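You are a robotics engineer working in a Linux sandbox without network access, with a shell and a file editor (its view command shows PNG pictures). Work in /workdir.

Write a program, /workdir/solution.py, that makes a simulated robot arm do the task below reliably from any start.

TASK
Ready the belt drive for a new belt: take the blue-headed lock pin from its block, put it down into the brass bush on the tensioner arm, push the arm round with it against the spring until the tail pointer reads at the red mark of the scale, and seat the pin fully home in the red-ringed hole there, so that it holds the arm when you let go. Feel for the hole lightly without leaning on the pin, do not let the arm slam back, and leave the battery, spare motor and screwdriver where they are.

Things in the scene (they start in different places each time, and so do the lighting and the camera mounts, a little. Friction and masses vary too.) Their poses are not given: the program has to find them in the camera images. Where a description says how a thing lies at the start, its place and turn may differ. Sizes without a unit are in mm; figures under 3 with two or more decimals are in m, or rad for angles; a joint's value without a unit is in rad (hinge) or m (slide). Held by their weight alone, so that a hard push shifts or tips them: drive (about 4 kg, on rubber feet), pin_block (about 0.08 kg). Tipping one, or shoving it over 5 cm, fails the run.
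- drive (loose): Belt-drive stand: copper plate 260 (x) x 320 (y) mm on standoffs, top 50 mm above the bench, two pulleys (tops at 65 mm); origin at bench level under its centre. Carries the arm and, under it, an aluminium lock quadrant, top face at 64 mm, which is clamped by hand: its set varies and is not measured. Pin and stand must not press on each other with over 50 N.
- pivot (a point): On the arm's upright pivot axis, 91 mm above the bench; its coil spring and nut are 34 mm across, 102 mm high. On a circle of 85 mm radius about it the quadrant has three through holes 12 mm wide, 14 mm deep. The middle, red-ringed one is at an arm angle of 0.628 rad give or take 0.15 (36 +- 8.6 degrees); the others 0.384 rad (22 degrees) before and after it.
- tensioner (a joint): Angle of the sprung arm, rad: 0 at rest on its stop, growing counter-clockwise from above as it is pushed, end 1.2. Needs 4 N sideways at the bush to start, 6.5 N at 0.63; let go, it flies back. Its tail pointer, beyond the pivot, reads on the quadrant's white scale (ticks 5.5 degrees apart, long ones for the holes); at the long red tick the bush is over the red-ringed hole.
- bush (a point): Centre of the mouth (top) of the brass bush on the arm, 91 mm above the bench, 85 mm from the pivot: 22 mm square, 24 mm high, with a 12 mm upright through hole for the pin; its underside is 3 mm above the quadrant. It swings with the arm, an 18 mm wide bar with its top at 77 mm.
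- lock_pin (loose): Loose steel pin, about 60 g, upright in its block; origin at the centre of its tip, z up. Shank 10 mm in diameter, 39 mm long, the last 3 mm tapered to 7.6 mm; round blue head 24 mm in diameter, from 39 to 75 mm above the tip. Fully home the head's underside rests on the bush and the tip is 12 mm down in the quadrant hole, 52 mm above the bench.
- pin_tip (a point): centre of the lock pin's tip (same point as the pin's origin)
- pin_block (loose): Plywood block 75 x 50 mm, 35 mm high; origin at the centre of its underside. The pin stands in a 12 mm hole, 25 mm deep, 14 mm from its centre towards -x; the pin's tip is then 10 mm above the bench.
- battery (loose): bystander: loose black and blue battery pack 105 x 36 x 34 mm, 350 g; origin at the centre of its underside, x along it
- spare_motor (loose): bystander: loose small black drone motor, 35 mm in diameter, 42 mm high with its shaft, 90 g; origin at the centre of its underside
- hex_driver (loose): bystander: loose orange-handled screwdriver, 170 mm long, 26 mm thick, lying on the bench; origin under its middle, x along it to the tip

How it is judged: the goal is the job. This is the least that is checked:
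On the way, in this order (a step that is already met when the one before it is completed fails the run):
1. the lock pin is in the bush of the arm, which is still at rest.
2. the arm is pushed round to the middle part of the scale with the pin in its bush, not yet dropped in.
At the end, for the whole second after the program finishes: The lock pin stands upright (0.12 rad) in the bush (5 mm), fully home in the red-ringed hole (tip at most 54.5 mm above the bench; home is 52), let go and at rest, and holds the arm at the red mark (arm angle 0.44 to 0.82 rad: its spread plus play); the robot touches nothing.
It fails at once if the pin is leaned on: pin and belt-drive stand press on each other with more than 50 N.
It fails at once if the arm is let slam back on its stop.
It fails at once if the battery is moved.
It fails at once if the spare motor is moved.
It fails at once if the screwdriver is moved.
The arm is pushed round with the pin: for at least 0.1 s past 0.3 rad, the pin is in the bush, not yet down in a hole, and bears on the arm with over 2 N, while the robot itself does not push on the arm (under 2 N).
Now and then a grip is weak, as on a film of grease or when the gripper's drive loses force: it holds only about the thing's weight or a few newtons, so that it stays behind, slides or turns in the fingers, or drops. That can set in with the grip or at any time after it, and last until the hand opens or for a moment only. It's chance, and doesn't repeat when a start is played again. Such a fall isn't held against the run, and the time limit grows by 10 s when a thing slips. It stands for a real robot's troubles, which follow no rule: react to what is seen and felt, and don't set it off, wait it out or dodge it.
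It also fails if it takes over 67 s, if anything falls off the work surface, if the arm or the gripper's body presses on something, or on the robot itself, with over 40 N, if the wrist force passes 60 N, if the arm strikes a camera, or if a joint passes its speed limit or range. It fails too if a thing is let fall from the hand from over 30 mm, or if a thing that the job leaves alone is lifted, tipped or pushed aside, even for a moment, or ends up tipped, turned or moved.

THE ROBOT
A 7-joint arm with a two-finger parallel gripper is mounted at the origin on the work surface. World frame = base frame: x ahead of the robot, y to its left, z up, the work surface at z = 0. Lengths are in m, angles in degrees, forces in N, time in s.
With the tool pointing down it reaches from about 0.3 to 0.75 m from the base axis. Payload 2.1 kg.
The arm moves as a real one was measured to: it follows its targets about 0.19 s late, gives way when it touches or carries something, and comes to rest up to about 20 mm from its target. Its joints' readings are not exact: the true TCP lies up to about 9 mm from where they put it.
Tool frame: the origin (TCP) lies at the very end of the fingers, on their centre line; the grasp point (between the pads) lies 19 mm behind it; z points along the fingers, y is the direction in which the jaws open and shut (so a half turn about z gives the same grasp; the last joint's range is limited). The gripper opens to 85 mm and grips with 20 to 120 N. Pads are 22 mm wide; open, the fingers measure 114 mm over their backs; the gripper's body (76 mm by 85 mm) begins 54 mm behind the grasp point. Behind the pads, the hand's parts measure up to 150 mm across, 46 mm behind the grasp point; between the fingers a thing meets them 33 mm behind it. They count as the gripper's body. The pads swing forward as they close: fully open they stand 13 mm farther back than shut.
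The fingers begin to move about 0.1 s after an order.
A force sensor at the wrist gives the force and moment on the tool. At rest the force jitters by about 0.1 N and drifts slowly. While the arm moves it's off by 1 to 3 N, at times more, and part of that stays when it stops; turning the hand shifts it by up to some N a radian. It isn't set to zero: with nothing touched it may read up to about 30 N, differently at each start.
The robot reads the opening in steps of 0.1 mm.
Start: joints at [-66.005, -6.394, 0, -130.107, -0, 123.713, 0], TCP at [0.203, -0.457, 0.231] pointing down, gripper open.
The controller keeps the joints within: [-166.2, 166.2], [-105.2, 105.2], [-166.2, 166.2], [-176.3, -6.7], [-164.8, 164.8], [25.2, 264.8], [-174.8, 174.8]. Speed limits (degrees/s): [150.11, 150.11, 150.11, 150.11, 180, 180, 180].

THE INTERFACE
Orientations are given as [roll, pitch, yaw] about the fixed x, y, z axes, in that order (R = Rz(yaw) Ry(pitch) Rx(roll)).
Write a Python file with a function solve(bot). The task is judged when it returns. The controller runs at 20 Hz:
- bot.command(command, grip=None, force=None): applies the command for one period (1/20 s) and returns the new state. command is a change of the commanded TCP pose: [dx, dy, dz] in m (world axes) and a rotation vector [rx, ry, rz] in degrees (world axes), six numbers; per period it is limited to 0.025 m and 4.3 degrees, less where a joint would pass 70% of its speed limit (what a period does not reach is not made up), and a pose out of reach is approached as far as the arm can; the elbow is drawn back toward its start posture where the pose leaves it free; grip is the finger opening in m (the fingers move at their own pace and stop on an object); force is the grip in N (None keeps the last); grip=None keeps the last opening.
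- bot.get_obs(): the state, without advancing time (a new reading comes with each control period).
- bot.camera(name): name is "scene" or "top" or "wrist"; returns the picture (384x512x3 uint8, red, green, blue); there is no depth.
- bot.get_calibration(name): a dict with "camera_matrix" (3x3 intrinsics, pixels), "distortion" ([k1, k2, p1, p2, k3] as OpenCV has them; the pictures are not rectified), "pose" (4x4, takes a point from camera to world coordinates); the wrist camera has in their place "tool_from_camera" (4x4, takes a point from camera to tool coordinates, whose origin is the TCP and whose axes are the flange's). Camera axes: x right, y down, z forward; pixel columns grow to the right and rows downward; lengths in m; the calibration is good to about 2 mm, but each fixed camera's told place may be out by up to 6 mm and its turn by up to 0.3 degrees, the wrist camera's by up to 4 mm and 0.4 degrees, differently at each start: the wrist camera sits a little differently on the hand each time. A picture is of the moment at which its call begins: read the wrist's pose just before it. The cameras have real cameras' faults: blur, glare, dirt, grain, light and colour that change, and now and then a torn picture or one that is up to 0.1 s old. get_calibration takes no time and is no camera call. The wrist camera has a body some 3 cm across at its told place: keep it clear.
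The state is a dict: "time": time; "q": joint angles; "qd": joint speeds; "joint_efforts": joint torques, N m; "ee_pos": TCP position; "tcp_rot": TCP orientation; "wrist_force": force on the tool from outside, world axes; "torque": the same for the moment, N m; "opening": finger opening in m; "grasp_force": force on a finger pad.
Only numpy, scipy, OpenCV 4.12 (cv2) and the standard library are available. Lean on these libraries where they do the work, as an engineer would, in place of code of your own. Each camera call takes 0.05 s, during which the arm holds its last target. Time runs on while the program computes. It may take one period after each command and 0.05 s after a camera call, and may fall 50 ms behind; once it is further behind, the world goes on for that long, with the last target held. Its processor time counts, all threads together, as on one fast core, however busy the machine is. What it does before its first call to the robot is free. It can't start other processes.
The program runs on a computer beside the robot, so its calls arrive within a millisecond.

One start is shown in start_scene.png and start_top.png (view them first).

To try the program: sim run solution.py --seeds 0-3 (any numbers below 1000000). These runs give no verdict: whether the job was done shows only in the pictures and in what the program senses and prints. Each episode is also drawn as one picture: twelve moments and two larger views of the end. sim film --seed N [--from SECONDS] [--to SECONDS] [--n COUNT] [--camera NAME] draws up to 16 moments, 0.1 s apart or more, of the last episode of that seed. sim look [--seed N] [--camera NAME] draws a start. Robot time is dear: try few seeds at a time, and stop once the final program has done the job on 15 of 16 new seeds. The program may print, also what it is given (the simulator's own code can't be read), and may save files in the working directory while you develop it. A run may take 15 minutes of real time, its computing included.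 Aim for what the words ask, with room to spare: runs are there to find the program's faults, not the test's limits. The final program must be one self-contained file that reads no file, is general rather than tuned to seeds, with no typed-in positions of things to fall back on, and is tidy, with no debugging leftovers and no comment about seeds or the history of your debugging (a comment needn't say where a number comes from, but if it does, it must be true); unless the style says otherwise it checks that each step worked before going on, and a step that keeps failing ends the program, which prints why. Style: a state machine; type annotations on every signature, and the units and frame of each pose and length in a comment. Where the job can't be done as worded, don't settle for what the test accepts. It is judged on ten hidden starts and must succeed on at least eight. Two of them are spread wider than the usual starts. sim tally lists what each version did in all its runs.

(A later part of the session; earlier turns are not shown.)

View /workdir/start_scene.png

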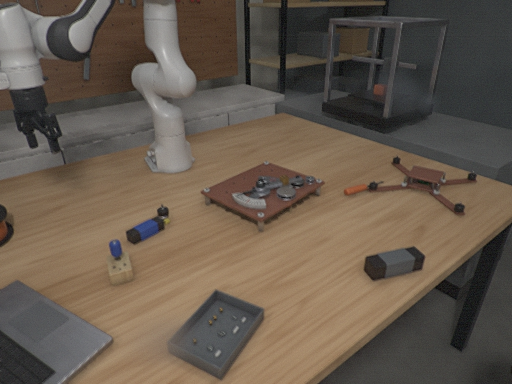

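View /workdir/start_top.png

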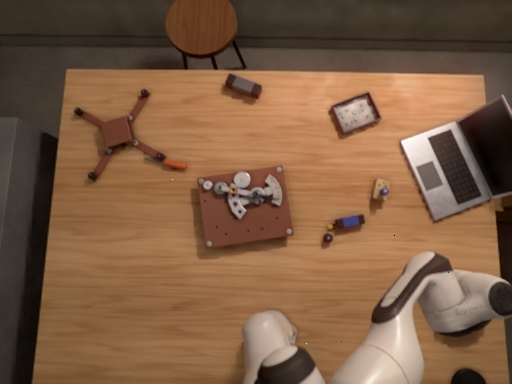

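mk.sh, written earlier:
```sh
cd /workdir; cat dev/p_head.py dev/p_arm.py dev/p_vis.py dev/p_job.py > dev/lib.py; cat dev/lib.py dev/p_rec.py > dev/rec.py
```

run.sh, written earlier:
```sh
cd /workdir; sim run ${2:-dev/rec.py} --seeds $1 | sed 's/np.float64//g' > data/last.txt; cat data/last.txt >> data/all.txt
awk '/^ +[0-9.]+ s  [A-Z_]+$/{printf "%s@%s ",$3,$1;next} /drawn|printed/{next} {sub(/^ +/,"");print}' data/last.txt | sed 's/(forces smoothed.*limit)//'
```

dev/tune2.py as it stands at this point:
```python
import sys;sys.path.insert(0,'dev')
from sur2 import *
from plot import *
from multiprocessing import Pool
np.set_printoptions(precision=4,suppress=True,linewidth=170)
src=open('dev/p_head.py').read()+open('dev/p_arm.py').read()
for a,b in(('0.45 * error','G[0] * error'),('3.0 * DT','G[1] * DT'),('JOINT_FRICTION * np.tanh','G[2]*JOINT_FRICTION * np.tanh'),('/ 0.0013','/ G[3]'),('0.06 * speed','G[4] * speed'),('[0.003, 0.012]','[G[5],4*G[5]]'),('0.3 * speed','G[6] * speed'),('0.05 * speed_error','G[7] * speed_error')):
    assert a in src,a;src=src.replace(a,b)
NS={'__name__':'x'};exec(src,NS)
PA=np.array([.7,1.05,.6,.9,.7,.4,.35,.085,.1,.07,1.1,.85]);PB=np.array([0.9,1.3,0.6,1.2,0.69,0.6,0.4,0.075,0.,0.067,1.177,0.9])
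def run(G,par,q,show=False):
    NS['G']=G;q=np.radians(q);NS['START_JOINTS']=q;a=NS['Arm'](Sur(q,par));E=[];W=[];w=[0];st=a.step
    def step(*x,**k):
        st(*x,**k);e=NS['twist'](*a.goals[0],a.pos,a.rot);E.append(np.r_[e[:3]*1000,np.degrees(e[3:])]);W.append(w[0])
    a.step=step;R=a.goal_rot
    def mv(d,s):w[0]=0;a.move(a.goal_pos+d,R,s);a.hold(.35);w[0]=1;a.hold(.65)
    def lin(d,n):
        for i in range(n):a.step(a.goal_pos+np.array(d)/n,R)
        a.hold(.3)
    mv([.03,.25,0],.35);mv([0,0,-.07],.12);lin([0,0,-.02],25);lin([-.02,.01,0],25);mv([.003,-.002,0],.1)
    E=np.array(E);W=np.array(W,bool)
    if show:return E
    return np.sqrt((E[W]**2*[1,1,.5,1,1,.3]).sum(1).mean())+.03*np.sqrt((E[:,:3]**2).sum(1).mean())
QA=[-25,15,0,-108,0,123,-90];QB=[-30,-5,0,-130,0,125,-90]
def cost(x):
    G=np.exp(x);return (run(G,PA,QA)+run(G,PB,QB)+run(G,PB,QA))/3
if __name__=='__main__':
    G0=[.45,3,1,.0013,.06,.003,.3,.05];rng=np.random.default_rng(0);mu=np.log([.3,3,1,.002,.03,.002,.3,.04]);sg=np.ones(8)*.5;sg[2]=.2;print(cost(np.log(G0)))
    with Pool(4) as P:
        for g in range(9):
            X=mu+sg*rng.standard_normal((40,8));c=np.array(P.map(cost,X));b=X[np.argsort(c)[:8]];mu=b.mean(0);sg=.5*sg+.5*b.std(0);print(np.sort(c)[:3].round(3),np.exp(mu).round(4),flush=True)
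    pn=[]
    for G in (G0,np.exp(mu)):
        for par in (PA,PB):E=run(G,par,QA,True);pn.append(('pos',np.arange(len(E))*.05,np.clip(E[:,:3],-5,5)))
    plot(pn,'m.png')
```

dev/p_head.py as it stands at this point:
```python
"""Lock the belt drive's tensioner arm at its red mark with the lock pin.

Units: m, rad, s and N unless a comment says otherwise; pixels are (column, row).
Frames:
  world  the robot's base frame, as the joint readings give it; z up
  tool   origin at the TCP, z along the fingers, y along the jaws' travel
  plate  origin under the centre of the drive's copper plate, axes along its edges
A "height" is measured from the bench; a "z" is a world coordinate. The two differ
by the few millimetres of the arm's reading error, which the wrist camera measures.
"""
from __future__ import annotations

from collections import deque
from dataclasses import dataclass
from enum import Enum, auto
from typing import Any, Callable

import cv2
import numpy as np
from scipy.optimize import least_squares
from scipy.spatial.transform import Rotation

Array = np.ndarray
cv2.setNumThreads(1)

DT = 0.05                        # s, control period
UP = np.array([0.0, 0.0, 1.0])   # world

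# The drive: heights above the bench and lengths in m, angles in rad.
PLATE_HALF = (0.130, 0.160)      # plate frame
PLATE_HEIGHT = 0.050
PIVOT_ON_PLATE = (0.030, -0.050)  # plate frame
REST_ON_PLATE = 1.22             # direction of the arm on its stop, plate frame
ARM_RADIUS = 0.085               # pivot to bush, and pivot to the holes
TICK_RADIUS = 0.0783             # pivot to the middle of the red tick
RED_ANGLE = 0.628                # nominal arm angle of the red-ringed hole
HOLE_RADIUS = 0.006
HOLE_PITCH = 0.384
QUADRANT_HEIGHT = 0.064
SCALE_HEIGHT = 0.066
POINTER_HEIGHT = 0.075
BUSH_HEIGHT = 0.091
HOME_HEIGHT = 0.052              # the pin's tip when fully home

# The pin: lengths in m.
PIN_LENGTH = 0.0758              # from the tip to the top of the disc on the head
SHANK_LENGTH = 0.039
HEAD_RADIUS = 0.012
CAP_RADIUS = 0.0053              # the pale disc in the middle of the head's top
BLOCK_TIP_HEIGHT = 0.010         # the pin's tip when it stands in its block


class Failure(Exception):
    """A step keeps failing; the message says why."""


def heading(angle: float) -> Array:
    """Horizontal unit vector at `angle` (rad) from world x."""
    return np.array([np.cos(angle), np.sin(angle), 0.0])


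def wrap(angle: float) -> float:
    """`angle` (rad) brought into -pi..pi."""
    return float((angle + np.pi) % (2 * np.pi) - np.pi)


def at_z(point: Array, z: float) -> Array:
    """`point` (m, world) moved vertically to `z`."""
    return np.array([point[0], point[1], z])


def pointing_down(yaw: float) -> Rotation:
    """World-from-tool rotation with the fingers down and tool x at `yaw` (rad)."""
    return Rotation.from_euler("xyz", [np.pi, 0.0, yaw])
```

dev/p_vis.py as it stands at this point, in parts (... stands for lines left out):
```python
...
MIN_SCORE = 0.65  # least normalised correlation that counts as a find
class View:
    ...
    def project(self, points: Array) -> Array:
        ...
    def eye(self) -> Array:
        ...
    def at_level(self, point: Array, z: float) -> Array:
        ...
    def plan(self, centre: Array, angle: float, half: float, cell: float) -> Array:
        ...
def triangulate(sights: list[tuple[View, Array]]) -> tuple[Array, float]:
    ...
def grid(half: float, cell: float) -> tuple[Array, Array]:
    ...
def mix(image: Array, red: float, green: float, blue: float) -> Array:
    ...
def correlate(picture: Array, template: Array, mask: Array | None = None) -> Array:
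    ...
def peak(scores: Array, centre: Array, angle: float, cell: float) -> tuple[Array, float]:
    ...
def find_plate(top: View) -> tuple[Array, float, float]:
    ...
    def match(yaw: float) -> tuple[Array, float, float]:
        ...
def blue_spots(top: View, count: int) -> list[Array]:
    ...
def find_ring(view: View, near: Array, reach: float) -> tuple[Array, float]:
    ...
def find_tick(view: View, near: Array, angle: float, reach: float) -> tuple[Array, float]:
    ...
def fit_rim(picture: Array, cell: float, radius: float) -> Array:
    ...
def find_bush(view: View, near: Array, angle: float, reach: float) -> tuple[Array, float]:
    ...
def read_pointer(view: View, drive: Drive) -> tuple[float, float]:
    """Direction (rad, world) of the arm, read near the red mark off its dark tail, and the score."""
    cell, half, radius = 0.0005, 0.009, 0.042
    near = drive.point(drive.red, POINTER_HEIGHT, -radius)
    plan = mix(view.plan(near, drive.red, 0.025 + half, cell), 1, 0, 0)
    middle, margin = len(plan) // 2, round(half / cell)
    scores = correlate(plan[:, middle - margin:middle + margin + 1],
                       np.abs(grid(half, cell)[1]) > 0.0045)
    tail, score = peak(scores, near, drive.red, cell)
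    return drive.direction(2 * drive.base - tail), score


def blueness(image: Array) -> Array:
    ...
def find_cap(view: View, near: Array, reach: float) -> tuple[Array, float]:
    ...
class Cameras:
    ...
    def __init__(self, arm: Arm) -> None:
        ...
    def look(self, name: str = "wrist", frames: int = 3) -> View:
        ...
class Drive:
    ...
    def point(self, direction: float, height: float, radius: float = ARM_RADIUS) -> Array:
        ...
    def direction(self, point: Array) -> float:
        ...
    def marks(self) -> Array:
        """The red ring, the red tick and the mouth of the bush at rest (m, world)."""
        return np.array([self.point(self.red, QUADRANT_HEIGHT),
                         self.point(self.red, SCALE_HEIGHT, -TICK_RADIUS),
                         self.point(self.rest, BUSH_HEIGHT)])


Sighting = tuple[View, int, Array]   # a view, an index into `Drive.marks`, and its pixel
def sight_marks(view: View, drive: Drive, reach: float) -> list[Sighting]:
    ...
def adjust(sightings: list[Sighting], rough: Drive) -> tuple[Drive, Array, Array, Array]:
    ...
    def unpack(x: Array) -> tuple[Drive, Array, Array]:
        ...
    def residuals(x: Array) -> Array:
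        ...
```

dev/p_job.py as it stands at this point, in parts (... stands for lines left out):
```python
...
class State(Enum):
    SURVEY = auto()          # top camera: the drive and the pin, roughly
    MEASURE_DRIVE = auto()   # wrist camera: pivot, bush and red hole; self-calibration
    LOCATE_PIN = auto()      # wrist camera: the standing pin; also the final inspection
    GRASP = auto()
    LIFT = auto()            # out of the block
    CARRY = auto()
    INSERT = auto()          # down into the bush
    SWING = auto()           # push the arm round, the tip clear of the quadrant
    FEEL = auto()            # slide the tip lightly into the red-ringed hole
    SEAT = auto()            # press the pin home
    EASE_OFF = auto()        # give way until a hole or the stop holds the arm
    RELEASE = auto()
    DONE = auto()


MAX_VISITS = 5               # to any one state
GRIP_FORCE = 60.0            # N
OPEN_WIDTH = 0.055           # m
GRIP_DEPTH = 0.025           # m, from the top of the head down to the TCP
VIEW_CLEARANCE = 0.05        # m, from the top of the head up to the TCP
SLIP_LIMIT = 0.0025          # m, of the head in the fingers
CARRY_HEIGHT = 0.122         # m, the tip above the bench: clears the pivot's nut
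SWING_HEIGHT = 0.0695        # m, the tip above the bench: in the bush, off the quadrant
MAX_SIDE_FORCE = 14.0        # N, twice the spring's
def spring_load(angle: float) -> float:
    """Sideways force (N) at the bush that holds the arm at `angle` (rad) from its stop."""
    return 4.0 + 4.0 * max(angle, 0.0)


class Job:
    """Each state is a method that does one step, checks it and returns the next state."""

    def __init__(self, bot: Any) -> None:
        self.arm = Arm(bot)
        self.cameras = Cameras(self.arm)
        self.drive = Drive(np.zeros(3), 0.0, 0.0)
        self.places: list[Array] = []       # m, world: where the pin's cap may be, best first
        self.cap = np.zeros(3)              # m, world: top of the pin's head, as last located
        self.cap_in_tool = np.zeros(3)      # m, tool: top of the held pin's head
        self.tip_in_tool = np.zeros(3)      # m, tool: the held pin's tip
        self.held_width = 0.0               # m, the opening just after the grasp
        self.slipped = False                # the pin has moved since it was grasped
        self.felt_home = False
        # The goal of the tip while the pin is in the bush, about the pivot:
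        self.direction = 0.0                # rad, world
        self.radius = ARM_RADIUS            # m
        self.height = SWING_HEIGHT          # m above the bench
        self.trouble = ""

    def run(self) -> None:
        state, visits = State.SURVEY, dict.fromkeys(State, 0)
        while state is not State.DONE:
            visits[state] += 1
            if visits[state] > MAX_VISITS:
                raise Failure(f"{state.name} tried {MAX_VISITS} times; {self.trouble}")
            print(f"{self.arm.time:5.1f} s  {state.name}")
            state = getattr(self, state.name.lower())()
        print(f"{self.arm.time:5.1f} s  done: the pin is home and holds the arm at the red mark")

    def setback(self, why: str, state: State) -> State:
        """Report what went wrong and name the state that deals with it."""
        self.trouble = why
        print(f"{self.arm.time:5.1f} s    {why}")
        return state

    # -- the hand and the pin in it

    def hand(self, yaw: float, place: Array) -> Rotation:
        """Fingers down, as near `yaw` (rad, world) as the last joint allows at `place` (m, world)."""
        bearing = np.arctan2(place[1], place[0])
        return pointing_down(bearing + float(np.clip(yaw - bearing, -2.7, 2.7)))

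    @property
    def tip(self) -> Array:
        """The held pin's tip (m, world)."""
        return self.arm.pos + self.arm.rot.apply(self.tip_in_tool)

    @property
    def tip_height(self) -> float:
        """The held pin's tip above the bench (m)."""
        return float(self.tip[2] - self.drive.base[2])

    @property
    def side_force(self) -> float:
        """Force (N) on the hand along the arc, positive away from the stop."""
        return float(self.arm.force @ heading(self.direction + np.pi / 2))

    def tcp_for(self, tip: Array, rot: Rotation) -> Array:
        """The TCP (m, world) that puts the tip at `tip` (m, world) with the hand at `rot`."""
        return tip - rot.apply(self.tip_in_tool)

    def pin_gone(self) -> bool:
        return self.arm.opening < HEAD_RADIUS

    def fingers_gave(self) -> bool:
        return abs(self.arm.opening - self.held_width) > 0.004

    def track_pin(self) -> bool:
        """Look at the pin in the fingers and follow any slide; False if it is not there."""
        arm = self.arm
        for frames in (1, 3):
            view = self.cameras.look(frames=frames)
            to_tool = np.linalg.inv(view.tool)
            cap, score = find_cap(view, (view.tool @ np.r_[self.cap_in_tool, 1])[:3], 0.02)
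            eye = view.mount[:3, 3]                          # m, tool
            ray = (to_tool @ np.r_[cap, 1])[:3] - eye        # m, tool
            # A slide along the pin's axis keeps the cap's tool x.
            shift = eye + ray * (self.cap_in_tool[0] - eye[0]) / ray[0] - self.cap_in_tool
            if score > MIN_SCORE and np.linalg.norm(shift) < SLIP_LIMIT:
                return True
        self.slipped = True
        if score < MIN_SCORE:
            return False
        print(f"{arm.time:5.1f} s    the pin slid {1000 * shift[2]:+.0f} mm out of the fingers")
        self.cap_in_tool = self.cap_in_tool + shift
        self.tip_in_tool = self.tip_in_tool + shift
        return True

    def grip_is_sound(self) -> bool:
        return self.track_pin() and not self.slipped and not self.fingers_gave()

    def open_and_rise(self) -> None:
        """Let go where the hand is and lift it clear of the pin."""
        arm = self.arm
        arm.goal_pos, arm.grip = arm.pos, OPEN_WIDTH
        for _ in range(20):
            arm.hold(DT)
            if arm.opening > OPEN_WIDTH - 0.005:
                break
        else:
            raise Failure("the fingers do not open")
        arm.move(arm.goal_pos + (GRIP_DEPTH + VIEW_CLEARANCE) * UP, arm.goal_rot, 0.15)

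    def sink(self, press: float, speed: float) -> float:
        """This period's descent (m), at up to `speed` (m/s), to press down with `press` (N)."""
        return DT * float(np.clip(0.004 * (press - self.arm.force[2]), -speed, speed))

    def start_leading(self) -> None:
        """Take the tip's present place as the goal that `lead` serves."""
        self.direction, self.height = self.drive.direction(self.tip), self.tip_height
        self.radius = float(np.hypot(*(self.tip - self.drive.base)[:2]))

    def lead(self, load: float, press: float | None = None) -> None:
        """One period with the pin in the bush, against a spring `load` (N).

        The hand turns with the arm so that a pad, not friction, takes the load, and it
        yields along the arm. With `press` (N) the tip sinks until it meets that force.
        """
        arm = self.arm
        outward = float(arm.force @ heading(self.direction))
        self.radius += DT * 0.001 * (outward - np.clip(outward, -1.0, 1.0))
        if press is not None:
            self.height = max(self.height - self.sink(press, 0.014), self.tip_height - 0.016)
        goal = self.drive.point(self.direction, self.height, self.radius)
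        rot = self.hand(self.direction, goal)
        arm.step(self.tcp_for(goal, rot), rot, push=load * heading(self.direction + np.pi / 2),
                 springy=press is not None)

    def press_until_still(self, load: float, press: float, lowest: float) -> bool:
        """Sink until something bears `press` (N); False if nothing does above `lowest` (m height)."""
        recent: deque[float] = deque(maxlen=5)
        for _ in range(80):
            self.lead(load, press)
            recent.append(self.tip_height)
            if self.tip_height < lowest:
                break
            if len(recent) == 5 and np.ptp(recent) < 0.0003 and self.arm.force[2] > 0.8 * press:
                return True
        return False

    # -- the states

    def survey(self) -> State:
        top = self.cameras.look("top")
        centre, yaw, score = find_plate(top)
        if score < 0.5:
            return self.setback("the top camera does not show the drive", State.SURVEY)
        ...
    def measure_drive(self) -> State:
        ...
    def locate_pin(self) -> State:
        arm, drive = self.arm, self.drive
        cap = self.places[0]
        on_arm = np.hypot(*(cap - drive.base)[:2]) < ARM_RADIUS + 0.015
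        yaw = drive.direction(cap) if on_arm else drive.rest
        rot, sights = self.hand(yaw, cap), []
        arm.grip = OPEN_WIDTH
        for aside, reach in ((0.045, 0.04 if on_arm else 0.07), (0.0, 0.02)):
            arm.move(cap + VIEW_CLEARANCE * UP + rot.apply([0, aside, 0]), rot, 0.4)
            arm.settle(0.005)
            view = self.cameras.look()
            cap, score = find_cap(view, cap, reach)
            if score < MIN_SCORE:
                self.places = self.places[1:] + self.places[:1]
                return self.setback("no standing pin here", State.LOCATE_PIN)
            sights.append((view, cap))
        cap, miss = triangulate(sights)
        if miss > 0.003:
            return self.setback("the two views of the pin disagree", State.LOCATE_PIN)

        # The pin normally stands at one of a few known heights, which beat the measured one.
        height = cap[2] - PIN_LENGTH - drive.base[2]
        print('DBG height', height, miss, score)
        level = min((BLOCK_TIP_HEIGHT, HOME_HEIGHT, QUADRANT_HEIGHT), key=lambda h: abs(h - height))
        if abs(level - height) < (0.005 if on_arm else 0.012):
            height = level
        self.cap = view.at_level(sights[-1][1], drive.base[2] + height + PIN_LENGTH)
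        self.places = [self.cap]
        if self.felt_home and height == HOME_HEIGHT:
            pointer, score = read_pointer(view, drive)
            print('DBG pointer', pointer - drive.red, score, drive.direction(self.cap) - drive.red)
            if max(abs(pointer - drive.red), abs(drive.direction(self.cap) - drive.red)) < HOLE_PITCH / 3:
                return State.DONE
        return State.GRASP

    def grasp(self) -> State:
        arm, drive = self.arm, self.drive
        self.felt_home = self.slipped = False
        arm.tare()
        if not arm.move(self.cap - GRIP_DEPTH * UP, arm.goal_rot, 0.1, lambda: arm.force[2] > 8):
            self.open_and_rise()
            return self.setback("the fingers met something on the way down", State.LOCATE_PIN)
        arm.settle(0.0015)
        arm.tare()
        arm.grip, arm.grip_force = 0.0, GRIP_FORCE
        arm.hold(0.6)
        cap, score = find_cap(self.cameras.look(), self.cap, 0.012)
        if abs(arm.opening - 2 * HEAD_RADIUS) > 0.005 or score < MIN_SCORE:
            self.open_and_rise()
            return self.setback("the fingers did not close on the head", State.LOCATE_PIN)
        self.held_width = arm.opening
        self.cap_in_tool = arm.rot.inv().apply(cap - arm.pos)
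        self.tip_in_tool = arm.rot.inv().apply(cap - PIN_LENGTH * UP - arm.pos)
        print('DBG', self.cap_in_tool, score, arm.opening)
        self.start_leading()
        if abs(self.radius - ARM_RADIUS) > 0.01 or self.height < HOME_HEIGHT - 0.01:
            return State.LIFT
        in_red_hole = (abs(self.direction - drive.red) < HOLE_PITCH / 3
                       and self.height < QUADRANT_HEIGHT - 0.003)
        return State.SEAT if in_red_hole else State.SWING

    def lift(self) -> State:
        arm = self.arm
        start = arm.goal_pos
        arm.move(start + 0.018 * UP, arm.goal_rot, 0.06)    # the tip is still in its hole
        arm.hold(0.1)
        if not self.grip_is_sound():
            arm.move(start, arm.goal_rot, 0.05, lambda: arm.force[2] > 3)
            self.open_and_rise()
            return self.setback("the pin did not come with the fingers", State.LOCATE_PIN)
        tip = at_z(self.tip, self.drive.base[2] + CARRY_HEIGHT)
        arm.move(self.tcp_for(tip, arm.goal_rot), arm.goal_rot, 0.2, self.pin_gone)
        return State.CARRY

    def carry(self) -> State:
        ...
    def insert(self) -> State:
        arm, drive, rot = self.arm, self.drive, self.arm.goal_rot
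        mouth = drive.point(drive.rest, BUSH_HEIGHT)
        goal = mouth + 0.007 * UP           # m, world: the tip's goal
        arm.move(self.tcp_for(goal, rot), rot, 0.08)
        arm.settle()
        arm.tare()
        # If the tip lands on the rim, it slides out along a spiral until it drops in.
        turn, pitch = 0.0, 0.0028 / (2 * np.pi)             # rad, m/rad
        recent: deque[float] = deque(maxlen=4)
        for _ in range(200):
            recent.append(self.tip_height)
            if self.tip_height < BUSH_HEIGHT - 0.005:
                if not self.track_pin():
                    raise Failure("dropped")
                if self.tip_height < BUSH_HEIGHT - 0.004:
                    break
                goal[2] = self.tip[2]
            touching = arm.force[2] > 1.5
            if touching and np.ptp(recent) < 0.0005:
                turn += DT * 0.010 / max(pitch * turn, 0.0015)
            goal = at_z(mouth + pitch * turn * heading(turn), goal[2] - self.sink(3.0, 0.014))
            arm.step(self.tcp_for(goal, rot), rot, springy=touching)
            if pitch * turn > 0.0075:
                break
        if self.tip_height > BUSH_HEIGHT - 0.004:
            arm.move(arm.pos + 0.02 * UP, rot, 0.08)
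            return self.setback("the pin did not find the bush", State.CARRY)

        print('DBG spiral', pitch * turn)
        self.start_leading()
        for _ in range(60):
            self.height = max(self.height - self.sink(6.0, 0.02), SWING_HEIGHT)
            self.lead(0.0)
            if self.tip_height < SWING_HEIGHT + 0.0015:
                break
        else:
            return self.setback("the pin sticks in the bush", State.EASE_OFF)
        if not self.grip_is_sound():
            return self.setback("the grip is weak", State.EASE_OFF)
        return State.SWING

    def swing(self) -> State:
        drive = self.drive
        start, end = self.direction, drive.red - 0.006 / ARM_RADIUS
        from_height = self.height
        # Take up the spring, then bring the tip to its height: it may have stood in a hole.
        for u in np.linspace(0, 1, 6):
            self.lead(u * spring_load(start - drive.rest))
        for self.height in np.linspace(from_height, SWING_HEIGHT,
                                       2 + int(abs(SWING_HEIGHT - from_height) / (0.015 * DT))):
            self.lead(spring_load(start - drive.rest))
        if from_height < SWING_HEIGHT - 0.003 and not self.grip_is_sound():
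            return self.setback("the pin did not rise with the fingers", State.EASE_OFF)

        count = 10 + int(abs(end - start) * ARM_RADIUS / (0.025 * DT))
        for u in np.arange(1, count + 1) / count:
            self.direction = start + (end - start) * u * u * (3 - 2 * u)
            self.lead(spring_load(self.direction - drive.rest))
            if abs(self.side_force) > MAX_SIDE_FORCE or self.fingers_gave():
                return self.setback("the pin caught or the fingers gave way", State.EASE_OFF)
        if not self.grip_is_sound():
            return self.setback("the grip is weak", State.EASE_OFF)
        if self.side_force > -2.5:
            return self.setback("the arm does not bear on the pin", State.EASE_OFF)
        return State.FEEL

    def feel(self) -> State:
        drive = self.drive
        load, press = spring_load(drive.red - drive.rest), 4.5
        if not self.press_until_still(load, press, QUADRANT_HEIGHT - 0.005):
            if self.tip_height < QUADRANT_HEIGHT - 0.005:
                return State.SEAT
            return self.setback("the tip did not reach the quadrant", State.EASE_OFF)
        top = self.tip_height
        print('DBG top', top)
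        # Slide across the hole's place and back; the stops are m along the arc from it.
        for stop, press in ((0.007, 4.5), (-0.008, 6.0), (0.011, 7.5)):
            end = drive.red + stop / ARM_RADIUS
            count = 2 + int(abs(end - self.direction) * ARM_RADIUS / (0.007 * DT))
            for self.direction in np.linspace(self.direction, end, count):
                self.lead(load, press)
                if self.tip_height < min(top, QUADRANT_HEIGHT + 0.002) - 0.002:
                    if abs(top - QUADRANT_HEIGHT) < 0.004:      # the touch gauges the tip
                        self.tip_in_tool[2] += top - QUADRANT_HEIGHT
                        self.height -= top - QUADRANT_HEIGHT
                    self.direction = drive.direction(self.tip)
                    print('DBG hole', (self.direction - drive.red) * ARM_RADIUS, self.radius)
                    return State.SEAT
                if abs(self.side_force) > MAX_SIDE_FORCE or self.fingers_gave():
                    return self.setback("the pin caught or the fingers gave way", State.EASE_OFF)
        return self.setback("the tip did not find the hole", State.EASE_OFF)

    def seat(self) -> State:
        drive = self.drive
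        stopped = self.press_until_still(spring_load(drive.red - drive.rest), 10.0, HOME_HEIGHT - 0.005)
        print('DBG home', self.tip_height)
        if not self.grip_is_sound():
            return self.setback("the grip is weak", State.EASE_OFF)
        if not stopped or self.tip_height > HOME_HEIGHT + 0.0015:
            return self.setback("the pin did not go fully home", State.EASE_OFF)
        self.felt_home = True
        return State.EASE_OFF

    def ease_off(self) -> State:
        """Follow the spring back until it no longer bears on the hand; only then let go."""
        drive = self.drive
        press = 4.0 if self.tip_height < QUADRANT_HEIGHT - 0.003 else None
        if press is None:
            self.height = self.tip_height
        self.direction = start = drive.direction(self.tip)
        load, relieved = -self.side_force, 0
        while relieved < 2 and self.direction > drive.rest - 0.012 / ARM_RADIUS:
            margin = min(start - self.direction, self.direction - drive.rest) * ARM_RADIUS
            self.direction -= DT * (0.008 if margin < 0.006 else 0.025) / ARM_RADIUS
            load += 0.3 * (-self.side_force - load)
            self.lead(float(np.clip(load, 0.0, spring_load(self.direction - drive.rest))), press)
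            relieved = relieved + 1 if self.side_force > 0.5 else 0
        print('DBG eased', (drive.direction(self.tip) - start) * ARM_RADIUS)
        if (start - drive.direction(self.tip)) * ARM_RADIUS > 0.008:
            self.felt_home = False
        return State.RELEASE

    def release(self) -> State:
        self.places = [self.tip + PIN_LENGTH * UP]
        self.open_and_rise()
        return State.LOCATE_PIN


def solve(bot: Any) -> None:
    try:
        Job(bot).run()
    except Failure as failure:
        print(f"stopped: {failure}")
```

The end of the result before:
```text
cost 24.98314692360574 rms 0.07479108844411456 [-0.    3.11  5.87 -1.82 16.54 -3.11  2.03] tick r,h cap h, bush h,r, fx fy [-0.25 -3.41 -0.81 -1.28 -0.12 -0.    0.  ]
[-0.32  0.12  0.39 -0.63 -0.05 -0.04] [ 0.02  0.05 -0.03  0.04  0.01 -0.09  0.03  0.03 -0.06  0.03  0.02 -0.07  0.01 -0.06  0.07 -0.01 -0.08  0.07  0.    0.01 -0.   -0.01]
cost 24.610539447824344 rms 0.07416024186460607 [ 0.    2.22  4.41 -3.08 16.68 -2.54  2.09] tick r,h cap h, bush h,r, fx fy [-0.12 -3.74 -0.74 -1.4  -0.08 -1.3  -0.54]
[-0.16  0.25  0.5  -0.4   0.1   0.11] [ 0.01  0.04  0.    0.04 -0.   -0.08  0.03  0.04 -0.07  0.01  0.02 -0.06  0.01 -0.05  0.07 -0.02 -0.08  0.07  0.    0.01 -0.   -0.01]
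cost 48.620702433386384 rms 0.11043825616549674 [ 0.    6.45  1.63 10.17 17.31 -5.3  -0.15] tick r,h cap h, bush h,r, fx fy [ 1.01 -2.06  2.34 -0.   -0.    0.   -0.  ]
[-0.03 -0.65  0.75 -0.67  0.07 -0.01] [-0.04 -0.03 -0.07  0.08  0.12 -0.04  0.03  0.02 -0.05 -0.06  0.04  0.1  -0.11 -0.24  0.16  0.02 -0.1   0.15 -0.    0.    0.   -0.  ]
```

```bash
cd /workdir; python3 - <<'E'
def sub(fn,pairs):
    s=open(fn).read()
    for a,b in pairs:
        assert a in s,a;s=s.replace(a,b)
    open(fn,'w').write(s)
def between(fn,a,b,new):
    s=open(fn).read();i=s.index(a);j=s.index(b,i);open(fn,'w').write(s[:i]+new+s[j:])
sub('dev/p_head.py',[('0.0783','0.078 '),('SCALE_HEIGHT = 0.066','RING_HEIGHT = 0.0652             # the red ring stands a little proud of the quadrant'),('0.0758','0.076 ')])
sub('dev/p_vis.py',[('self.point(self.red, QUADRANT_HEIGHT),','self.point(self.red, RING_HEIGHT),'),('SCALE_HEIGHT','QUADRANT_HEIGHT'),('0.025 + half','0.005 + half'),('(0.0025, 0.0025','(0.0025, 0.0025')][:3])
J='dev/p_job.py'
sub(J,[('MAX_VISITS = 5 ','MAX_VISITS = 8 '),
('''        self.held_width = 0.0               # m, the opening just after the grasp
        self.slipped = False                # the pin has moved since it was grasped
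''','''        self.slides = 0                     # seen since the pin was grasped
'''),
('''    def fingers_gave(self) -> bool:
        return abs(self.arm.opening - self.held_width) > 0.004
''','''    def pads_weak(self) -> bool:
        return bool(self.arm.obs["grasp_force"] < 0.6 * GRIP_FORCE)
'''),
('        self.slipped = True\n','        self.slides += 1\n'),
('''        return self.track_pin() and not self.slipped and not self.fingers_gave()
''','''        """The pads press, and the pin has slid once at most and is still held well."""
        return (self.track_pin() and not self.pads_weak() and self.slides <= 1
                and abs(self.cap_in_tool[2] + GRIP_DEPTH) < 0.008)
'''),
('self.felt_home = self.slipped = False','self.felt_home, self.slides = False, 0'),
('''        self.held_width = arm.opening
''','''        if self.pads_weak():
            self.cap = cap
            self.let_go()
            return self.setback("the grip is weak", State.GRASP)
'''),
('''    def open_and_rise(self) -> None:
        """Let go where the hand is and lift it clear of the pin."""
''','''    def let_go(self) -> None:
        """Open the fingers where the hand is."""
'''),
('''            raise Failure("the fingers do not open")
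''','''            raise Failure("the fingers do not open")

    def open_and_rise(self) -> None:
        """Let go and lift the hand clear of the pin."""
        arm = self.arm
        self.let_go()
'''),
('''        if not self.grip_is_sound():
            arm.move(start,''','''        if not self.grip_is_sound() or self.slides:
            arm.move(start,'''),
('''            if max(abs(pointer - drive.red), abs(drive.direction(self.cap) - drive.red)) < HOLE_PITCH / 3:
''','''            if score > MIN_SCORE and abs(pointer - drive.red) < 0.08:
'''),
])
between(J,'    def swing(self)','    def release(self)','''    def swing(self) -> State:
        drive = self.drive
        self.start_leading()
        start, end = self.direction, drive.red - 0.006 / ARM_RADIUS
        load = spring_load(start - drive.rest)
        for part in np.linspace(np.clip(-self.side_force, 0.0, load), load, 6):
            self.lead(part)
        if abs(self.tip_height - SWING_HEIGHT) > 0.002:     # it stood in a hole, or it slid
            self.rise_clear(load)
            if not self.grip_is_sound() or self.tip_height < QUADRANT_HEIGHT + 0.001:
                return self.setback("the pin did not rise with the fingers", State.EASE_OFF)
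        self.height = SWING_HEIGHT

        count = 10 + int(abs(end - start) * ARM_RADIUS / (0.025 * DT))
        for u in np.arange(1, count + 1) / count:
            self.direction = start + (end - start) * u * u * (3 - 2 * u)
            self.lead(spring_load(self.direction - drive.rest))
            if abs(self.side_force) > MAX_SIDE_FORCE or self.arm.opening > 2 * HEAD_RADIUS + 0.003:
                return self.setback("the pin caught or the fingers gave way", State.EASE_OFF)
        if not self.grip_is_sound():
            return self.setback("the grip is weak", State.EASE_OFF)
        if self.side_force > -2.5:
            return self.setback("the arm does not bear on the pin", State.EASE_OFF)
        return State.FEEL

    def feel(self) -> State:
        drive = self.drive
        load, slides = spring_load(drive.red - drive.rest), self.slides
        landed = self.press_until_still(load, 4.5, QUADRANT_HEIGHT - 0.005)
        top = self.tip_height
        print('DBG top', top)
        dropped = top < QUADRANT_HEIGHT - 0.005
        # Slide across the hole's place and back: m along the arc from it, and N of pressure.
        for stop, press in ((0.007, 4.5), (-0.008, 6.0), (0.011, 7.5)):
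            end = drive.red + stop / ARM_RADIUS
            count = 2 + int(abs(end - self.direction) * ARM_RADIUS / (0.007 * DT))
            for direction in np.linspace(self.direction, end, count):
                if dropped or self.pads_weak() or abs(self.side_force) > MAX_SIDE_FORCE:
                    break
                self.direction = direction
                self.lead(load, press)
                dropped = self.tip_height < min(top, QUADRANT_HEIGHT + 0.002) - 0.002
        if not self.grip_is_sound():
            return self.setback("the grip is weak", State.EASE_OFF)
        if self.slides > slides:
            return self.setback("the fingers sank, not the pin", State.SWING)
        if not dropped:
            return self.setback("the tip did not find the hole", State.EASE_OFF)
        if landed and abs(top - QUADRANT_HEIGHT) < 0.004:       # the touch gauges the tip
            self.tip_in_tool[2] += top - QUADRANT_HEIGHT
            self.height -= top - QUADRANT_HEIGHT
        self.direction = drive.direction(self.tip)
        print('DBG hole', (self.direction - drive.red) * ARM_RADIUS, self.radius)
        return State.SEAT

    def seat(self) -> State:
        drive, slides = self.drive, self.slides
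        stopped = self.press_until_still(spring_load(drive.red - drive.rest), 10.0,
                                         HOME_HEIGHT - 0.004)
        print('DBG home', self.tip_height)
        if not self.grip_is_sound():
            return self.setback("the grip is weak", State.EASE_OFF)
        if self.slides > slides:
            return self.setback("the fingers sank, not the pin",
                                State.SEAT if self.in_hole() else State.SWING)
        if not stopped or self.tip_height > HOME_HEIGHT + 0.0015:
            return self.setback("the pin did not go fully home", State.EASE_OFF)
        self.felt_home = True
        return State.EASE_OFF

    def ease_off(self) -> State:
        """Follow the spring back until a hole or the stop holds the arm; only then let go."""
        drive = self.drive
        if not self.felt_home:
            self.track_pin()
        start = self.direction = drive.direction(self.tip)
        if self.in_hole() and self.give_way(start - 0.015 / ARM_RADIUS, 0.008, 4.0):
            print('DBG eased', (drive.direction(self.tip) - start) * ARM_RADIUS)
            return State.RELEASE
        # A tip that only just catches a hole would jump out when let go: keep it off the quadrant.
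        self.felt_home = False
        self.start_leading()
        self.rise_clear(float(np.clip(-self.side_force, 0.0, MAX_SIDE_FORCE / 2)))
        if not self.give_way(drive.rest + 0.007 / ARM_RADIUS, 0.02, None):
            self.give_way(drive.rest - 0.012 / ARM_RADIUS, 0.008, None)
        print('DBG back', (drive.direction(self.tip) - drive.rest) * ARM_RADIUS, self.tip_height)
        return State.RELEASE

''')
sub(J,[('''    # -- the states
''','''    def rise_clear(self, load: float) -> None:
        """Bring the tip to its swinging height, against a spring `load` (N)."""
        count = 2 + int(abs(SWING_HEIGHT - self.height) / (0.015 * DT))
        for height in np.r_[np.linspace(self.height, SWING_HEIGHT, count), [SWING_HEIGHT] * 5]:
            self.height = float(height)
            self.lead(load)

    def give_way(self, end: float, speed: float, press: float | None) -> bool:
        """Go back at `speed` (m/s) towards the direction `end` (rad); True if something stops the arm.

        Between the stop and a tip that is pressed deep into a hole, it takes a firm pull to tell.
        """
        drive, load, stopped = self.drive, -self.side_force, 0
        while self.direction > end and stopped < 2:
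            self.direction -= DT * speed / ARM_RADIUS
            load += 0.3 * (-self.side_force - load)
            self.lead(float(np.clip(load, 0.0, spring_load(self.direction - drive.rest))), press)
            at_rest = drive.direction(self.tip) < drive.rest + 0.003 / ARM_RADIUS
            pull = 0.5 if at_rest or press is not None else 5.0
            stopped = stopped + 1 if self.side_force > pull else 0
        return stopped == 2

    # -- the states
'''),
('''    def tcp_for(''','''    def in_hole(self) -> bool:
        """The tip is below the quadrant's face by well over the length of its taper."""
        return self.tip_height < QUADRANT_HEIGHT - 0.006

    def tcp_for('''),
])
E
sh dev/mk.sh; sh dev/run.sh 12-19
```

```text
seed 12: ran (34.58 s, 0.33 s of it while the program computed)
peaks : {'wrist_N': 10.91, 'joint_speed': 0.32}
SURVEY@0.0 MEASURE_DRIVE@0.1 DBG Drive(base=array([0.5913, 0.0104, 0.0027]), rest=(1.0275320933406364), red=(1.7875069714155996)) [ 0.0225  0.0064 -0.0027] [-0.0004 -0.0003  0.    ] [0.1992 0.0568 0.2022 0.1712 0.075  0.1086 0.1654 0.2    0.2326]
LOCATE_PIN@8.4 DBG height 0.010560721252598592 0.00048709201279502416 0.950347900390625
GRASP@12.0 DBG [-0.0001 -0.0004 -0.0249] 0.9257239103317261 0.02204
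LIFT@14.4 CARRY@15.9 INSERT@18.1 DBG spiral 0.0
SWING@21.3 FEEL@24.5 DBG top 0.06347355997662443
DBG hole 0.0020798769080866177 0.08466875306345399
SEAT@26.9 DBG home 0.05191366657935931
EASE_OFF@28.4 DBG eased -0.00335731838158855
RELEASE@29.4 LOCATE_PIN@30.5 DBG height 0.05320900626918383 0.000317470491634812 0.9594191312789917
DBG pointer -0.020799016328707065 0.9029573202133179 -0.047567853485766864
33.3 s  done: the pin is home and holds the arm at the red mark
saved data/r_9a775.pkl
seed 13: ran (34.11 s, 0.11 s of it while the program computed)
peaks : {'wrist_N': 10.45, 'joint_speed': 0.32}
SURVEY@0.0 MEASURE_DRIVE@0.1 DBG Drive(base=array([ 0.5944, -0.035 ,  0.0022]), rest=(1.0848632969295353), red=(1.8574698956665299)) [ 0.0261 -0.0002 -0.0002] [-0.0006  0.002   0.    ] [0.0475 0.1525 0.1341 0.1279 0.1595 0.0833 0.1508 0.133  0.0962]
LOCATE_PIN@8.9 DBG height 0.010722879379761888 0.0003225182897042815 0.9343230724334717
GRASP@12.4 DBG [ 0.0004 -0.0003 -0.025 ] 0.9158861041069031 0.022156
LIFT@14.7 CARRY@16.1 INSERT@18.1 DBG spiral 0.0
SWING@20.9 FEEL@24.2 DBG top 0.06283000280472847
DBG hole 0.0018563006765925474 0.08608778540723767
SEAT@26.5 DBG home 0.05192434274866984
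EASE_OFF@27.9 DBG eased -0.002397713929046097
RELEASE@28.7 LOCATE_PIN@29.8 DBG height 0.05312089403266219 0.00040522362929055816 0.8463128209114075
DBG pointer -0.017438751890430426 0.8991294503211975 -0.047627815341424684
32.8 s  done: the pin is home and holds the arm at the red mark
saved data/r_050f0.pkl
seed 14: ran (35.03 s, 0.12 s of it while the program computed)
peaks : {'wrist_N': 10.06, 'joint_speed': 0.33}
SURVEY@0.0 MEASURE_DRIVE@0.1 DBG Drive(base=array([0.6607, 0.126 , 0.0014]), rest=(1.4327130762233058), red=(1.9249215195914826)) [ 0.0265  0.0063 -0.0022] [-0.0022  0.0007  0.    ] [0.1018 0.111  0.0963 0.1004 0.1276 0.135  0.1703 0.205  0.2516]
LOCATE_PIN@8.5 DBG height 0.010090809558898134 0.0003993313830896286 0.9648128747940063
GRASP@12.5 DBG [ 0.0006 -0.0007 -0.0249] 0.9200533032417297 0.022156
LIFT@14.9 CARRY@16.4 INSERT@19.4 DBG spiral 0.0
SWING@22.8 FEEL@25.0 DBG top 0.06353965878032548
DBG hole 0.002686077997951121 0.0850591087607543
SEAT@27.4 DBG home 0.05188595625317679
EASE_OFF@28.9 DBG eased -0.003225658722103262
RELEASE@29.8 LOCATE_PIN@30.9 DBG height 0.052996474792615704 0.0001753073775430141 0.9666445255279541
DBG pointer -0.04370145205400022 0.8154510259628296 -0.043139104337667655
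33.7 s  done: the pin is home and holds the arm at the red mark
saved data/r_44351.pkl
seed 15: ran (33.63 s, 0.23 s of it while the program computed)
peaks : {'wrist_N': 10.57, 'joint_speed': 0.31}
SURVEY@0.0 MEASURE_DRIVE@0.1 DBG Drive(base=array([0.4576, 0.006 , 0.0019]), rest=(0.9405880783792027), red=(1.6617293368468324)) [ 0.0216  0.0042 -0.0044] [-0.0011 -0.0032  0.    ] [0.1551 0.0694 0.1081 0.1663 0.0809 0.2347 0.1994 0.1774 0.1822]
LOCATE_PIN@7.2 DBG height 0.011873781731436323 0.0002624696255033428 0.8582538366317749
GRASP@11.2 DBG [ 0.0007 -0.0003 -0.0249] 0.9141964316368103 0.022156
LIFT@13.6 CARRY@15.0 INSERT@17.9 DBG spiral 0.0
SWING@21.1 FEEL@24.1 DBG top 0.062561331745769
DBG hole 0.0015531086460236199 0.08553358403174402
SEAT@26.3 DBG home 0.05195891341537543
EASE_OFF@27.6 DBG eased -0.001675369087341565
RELEASE@28.2 LOCATE_PIN@29.3 DBG height 0.05346948992100318 0.0003022069796418803 0.9619849920272827
DBG pointer -0.041091070484243986 0.811473548412323 -0.0546149394451767
32.3 s  done: the pin is home and holds the arm at the red mark
saved data/r_eb76a.pkl
seed 16: ran (33.7 s, 0.1 s of it while the program computed)
peaks : {'wrist_N': 9.82, 'joint_speed': 0.31}
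SURVEY@0.0 MEASURE_DRIVE@0.1 DBG Drive(base=array([ 0.6305, -0.0625,  0.0024]), rest=(1.1235489428978855), red=(1.7199956612220892)) [ 0.0225  0.002  -0.0059] [-0.0032 -0.0002  0.    ] [0.1388 0.0735 0.1009 0.1343 0.1045 0.2375 0.3636 0.2423 0.3605]
LOCATE_PIN@8.3 DBG height 0.010609874658418126 0.0003614958314718227 0.9733325839042664
GRASP@12.4 DBG [ 0.      0.0002 -0.0249] 0.9696764349937439 0.02204
LIFT@14.8 CARRY@16.2 INSERT@18.5 DBG spiral 0.0
SWING@21.6 FEEL@24.2 DBG top 0.06430097988375325
DBG hole 0.001318798167346852 0.0847266873351904
SEAT@26.5 DBG home 0.051920498267290234
EASE_OFF@27.9 DBG eased -0.00295903595065983
RELEASE@28.6 LOCATE_PIN@29.8 DBG height 0.053143879919112215 0.00014459691858006857 0.969460666179657
DBG pointer -0.01559335964849029 0.8090506196022034 -0.05116195753399366
32.4 s  done: the pin is home and holds the arm at the red mark
saved data/r_44034.pkl
seed 17: stopped at 67.00 s: out of time (67.0 s, 0.18 s of it while the program computed)
peaks : {'wrist_N': 6.85, 'joint_speed': 0.32}
SURVEY@0.0 MEASURE_DRIVE@0.1 DBG Drive(base=array([0.5215, 0.0295, 0.0027]), rest=(1.1414026399648611), red=(1.8601282796956502)) [ 0.0202  0.0011 -0.0052] [0.0007 0.0001 0.    ] [0.0974 0.1277 0.1624 0.0906 0.1338 0.0561 0.0226 0.1969 0.2119]
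LOCATE_PIN@7.5 DBG height 0.010001200551218219 0.00022554400502958005 0.9524474143981934
GRASP@11.4 DBG [ 0.0001  0.0005 -0.0245] 0.9341966509819031 0.021924
LIFT@13.9 CARRY@15.3 INSERT@17.7 DBG spiral 0.0
SWING@20.3 23.5 s    the grip is weak
EASE_OFF@23.5 DBG back -0.001972449776058425 0.06831148214601783
RELEASE@28.1 LOCATE_PIN@29.1 DBG height 0.06856594866173958 0.00020665791097760494 0.9622771739959717
GRASP@31.7 DBG [-0.      0.0005 -0.0251] 0.9401081800460815 0.02204
SWING@34.1 38.1 s    the grip is weak
EASE_OFF@38.1 DBG back -0.002414467592709826 0.06919410164832973
RELEASE@42.7 LOCATE_PIN@43.8 DBG height 0.06483569943107044 0.00016957138384660078 0.9656475782394409
GRASP@46.5 DBG [-0.      0.0004 -0.025 ] 0.9413063526153564 0.02204
SWING@49.0 53.0 s    the grip is weak
EASE_OFF@53.0 DBG back -0.0022722114222359525 0.06932246904598133
RELEASE@57.5 LOCATE_PIN@58.6 DBG height 0.06575328536424697 6.239795251851525e-05 0.9658643007278442
GRASP@61.2 DBG [ 0.0006  0.0005 -0.0251] 0.9310442805290222 0.02204
SWING@63.7 seed 18: ran (33.98 s, 0.08 s of it while the program computed)
peaks : {'wrist_N': 9.83, 'joint_speed': 0.32}
SURVEY@0.0 MEASURE_DRIVE@0.1 DBG Drive(base=array([0.6243, 0.0121, 0.0036]), rest=(0.9684292455944363), red=(1.48503598984713)) [ 0.0219  0.003  -0.0034] [-0.0034  0.0003  0.    ] [0.0427 0.1579 0.1728 0.1829 0.1909 0.1009 0.1119 0.1521 0.1514]
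LOCATE_PIN@8.9 DBG height 0.009726628387763505 0.00042794088878649023 0.9671456217765808
GRASP@13.0 DBG [ 0.0002 -0.0005 -0.0246] 0.8524006605148315 0.021924
LIFT@15.4 CARRY@16.8 INSERT@19.4 DBG spiral 0.0
SWING@22.1 FEEL@24.4 DBG top 0.06456966656571242
DBG hole 0.001843245300772707 0.08453638124619967
SEAT@26.8 DBG home 0.05184818518024444
EASE_OFF@28.2 DBG eased -0.002818427550302687
RELEASE@29.0 LOCATE_PIN@30.1 DBG height 0.05294363900484239 0.00017516345775790817 0.9735898971557617
DBG pointer -0.022388150888832392 0.9322003126144409 -0.048949535648300735
32.7 s  done: the pin is home and holds the arm at the red mark
saved data/r_34964.pkl
seed 19: ran (36.71 s, 0.11 s of it while the program computed)
peaks : {'wrist_N': 10.48, 'joint_speed': 0.33}
SURVEY@0.0 MEASURE_DRIVE@0.1 DBG Drive(base=array([0.6132, 0.0837, 0.0005]), rest=(0.9512677216703586), red=(1.596546632536239)) [ 0.0233  0.003  -0.    ] [-0.0021 -0.0016  0.    ] [0.2685 0.1079 0.3513 0.1682 0.173  0.1002 0.3651 0.2877 0.4409]
LOCATE_PIN@9.0 DBG height 0.011038390755447186 0.00048351899959275617 0.968297004699707
GRASP@13.3 DBG [ 0.0009  0.0001 -0.0251] 0.9207069277763367 0.022156
LIFT@15.7 CARRY@17.2 INSERT@20.7 DBG spiral 0.0
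SWING@24.1 FEEL@26.9 DBG top 0.06357669166428256
DBG hole 0.0020901618732866336 0.08636889612052119
SEAT@29.4 DBG home 0.05190460948942161
EASE_OFF@30.9 DBG eased -0.003269852546053509
RELEASE@31.9 LOCATE_PIN@32.9 DBG height 0.053215450950107976 0.00021821837173905399 0.9661247134208679
DBG pointer -0.02578159272672398 0.9337524771690369 -0.04604564819621526
35.4 s  done: the pin is home and holds the arm at the red mark
saved data/r_19f98.pkl
8 run
```

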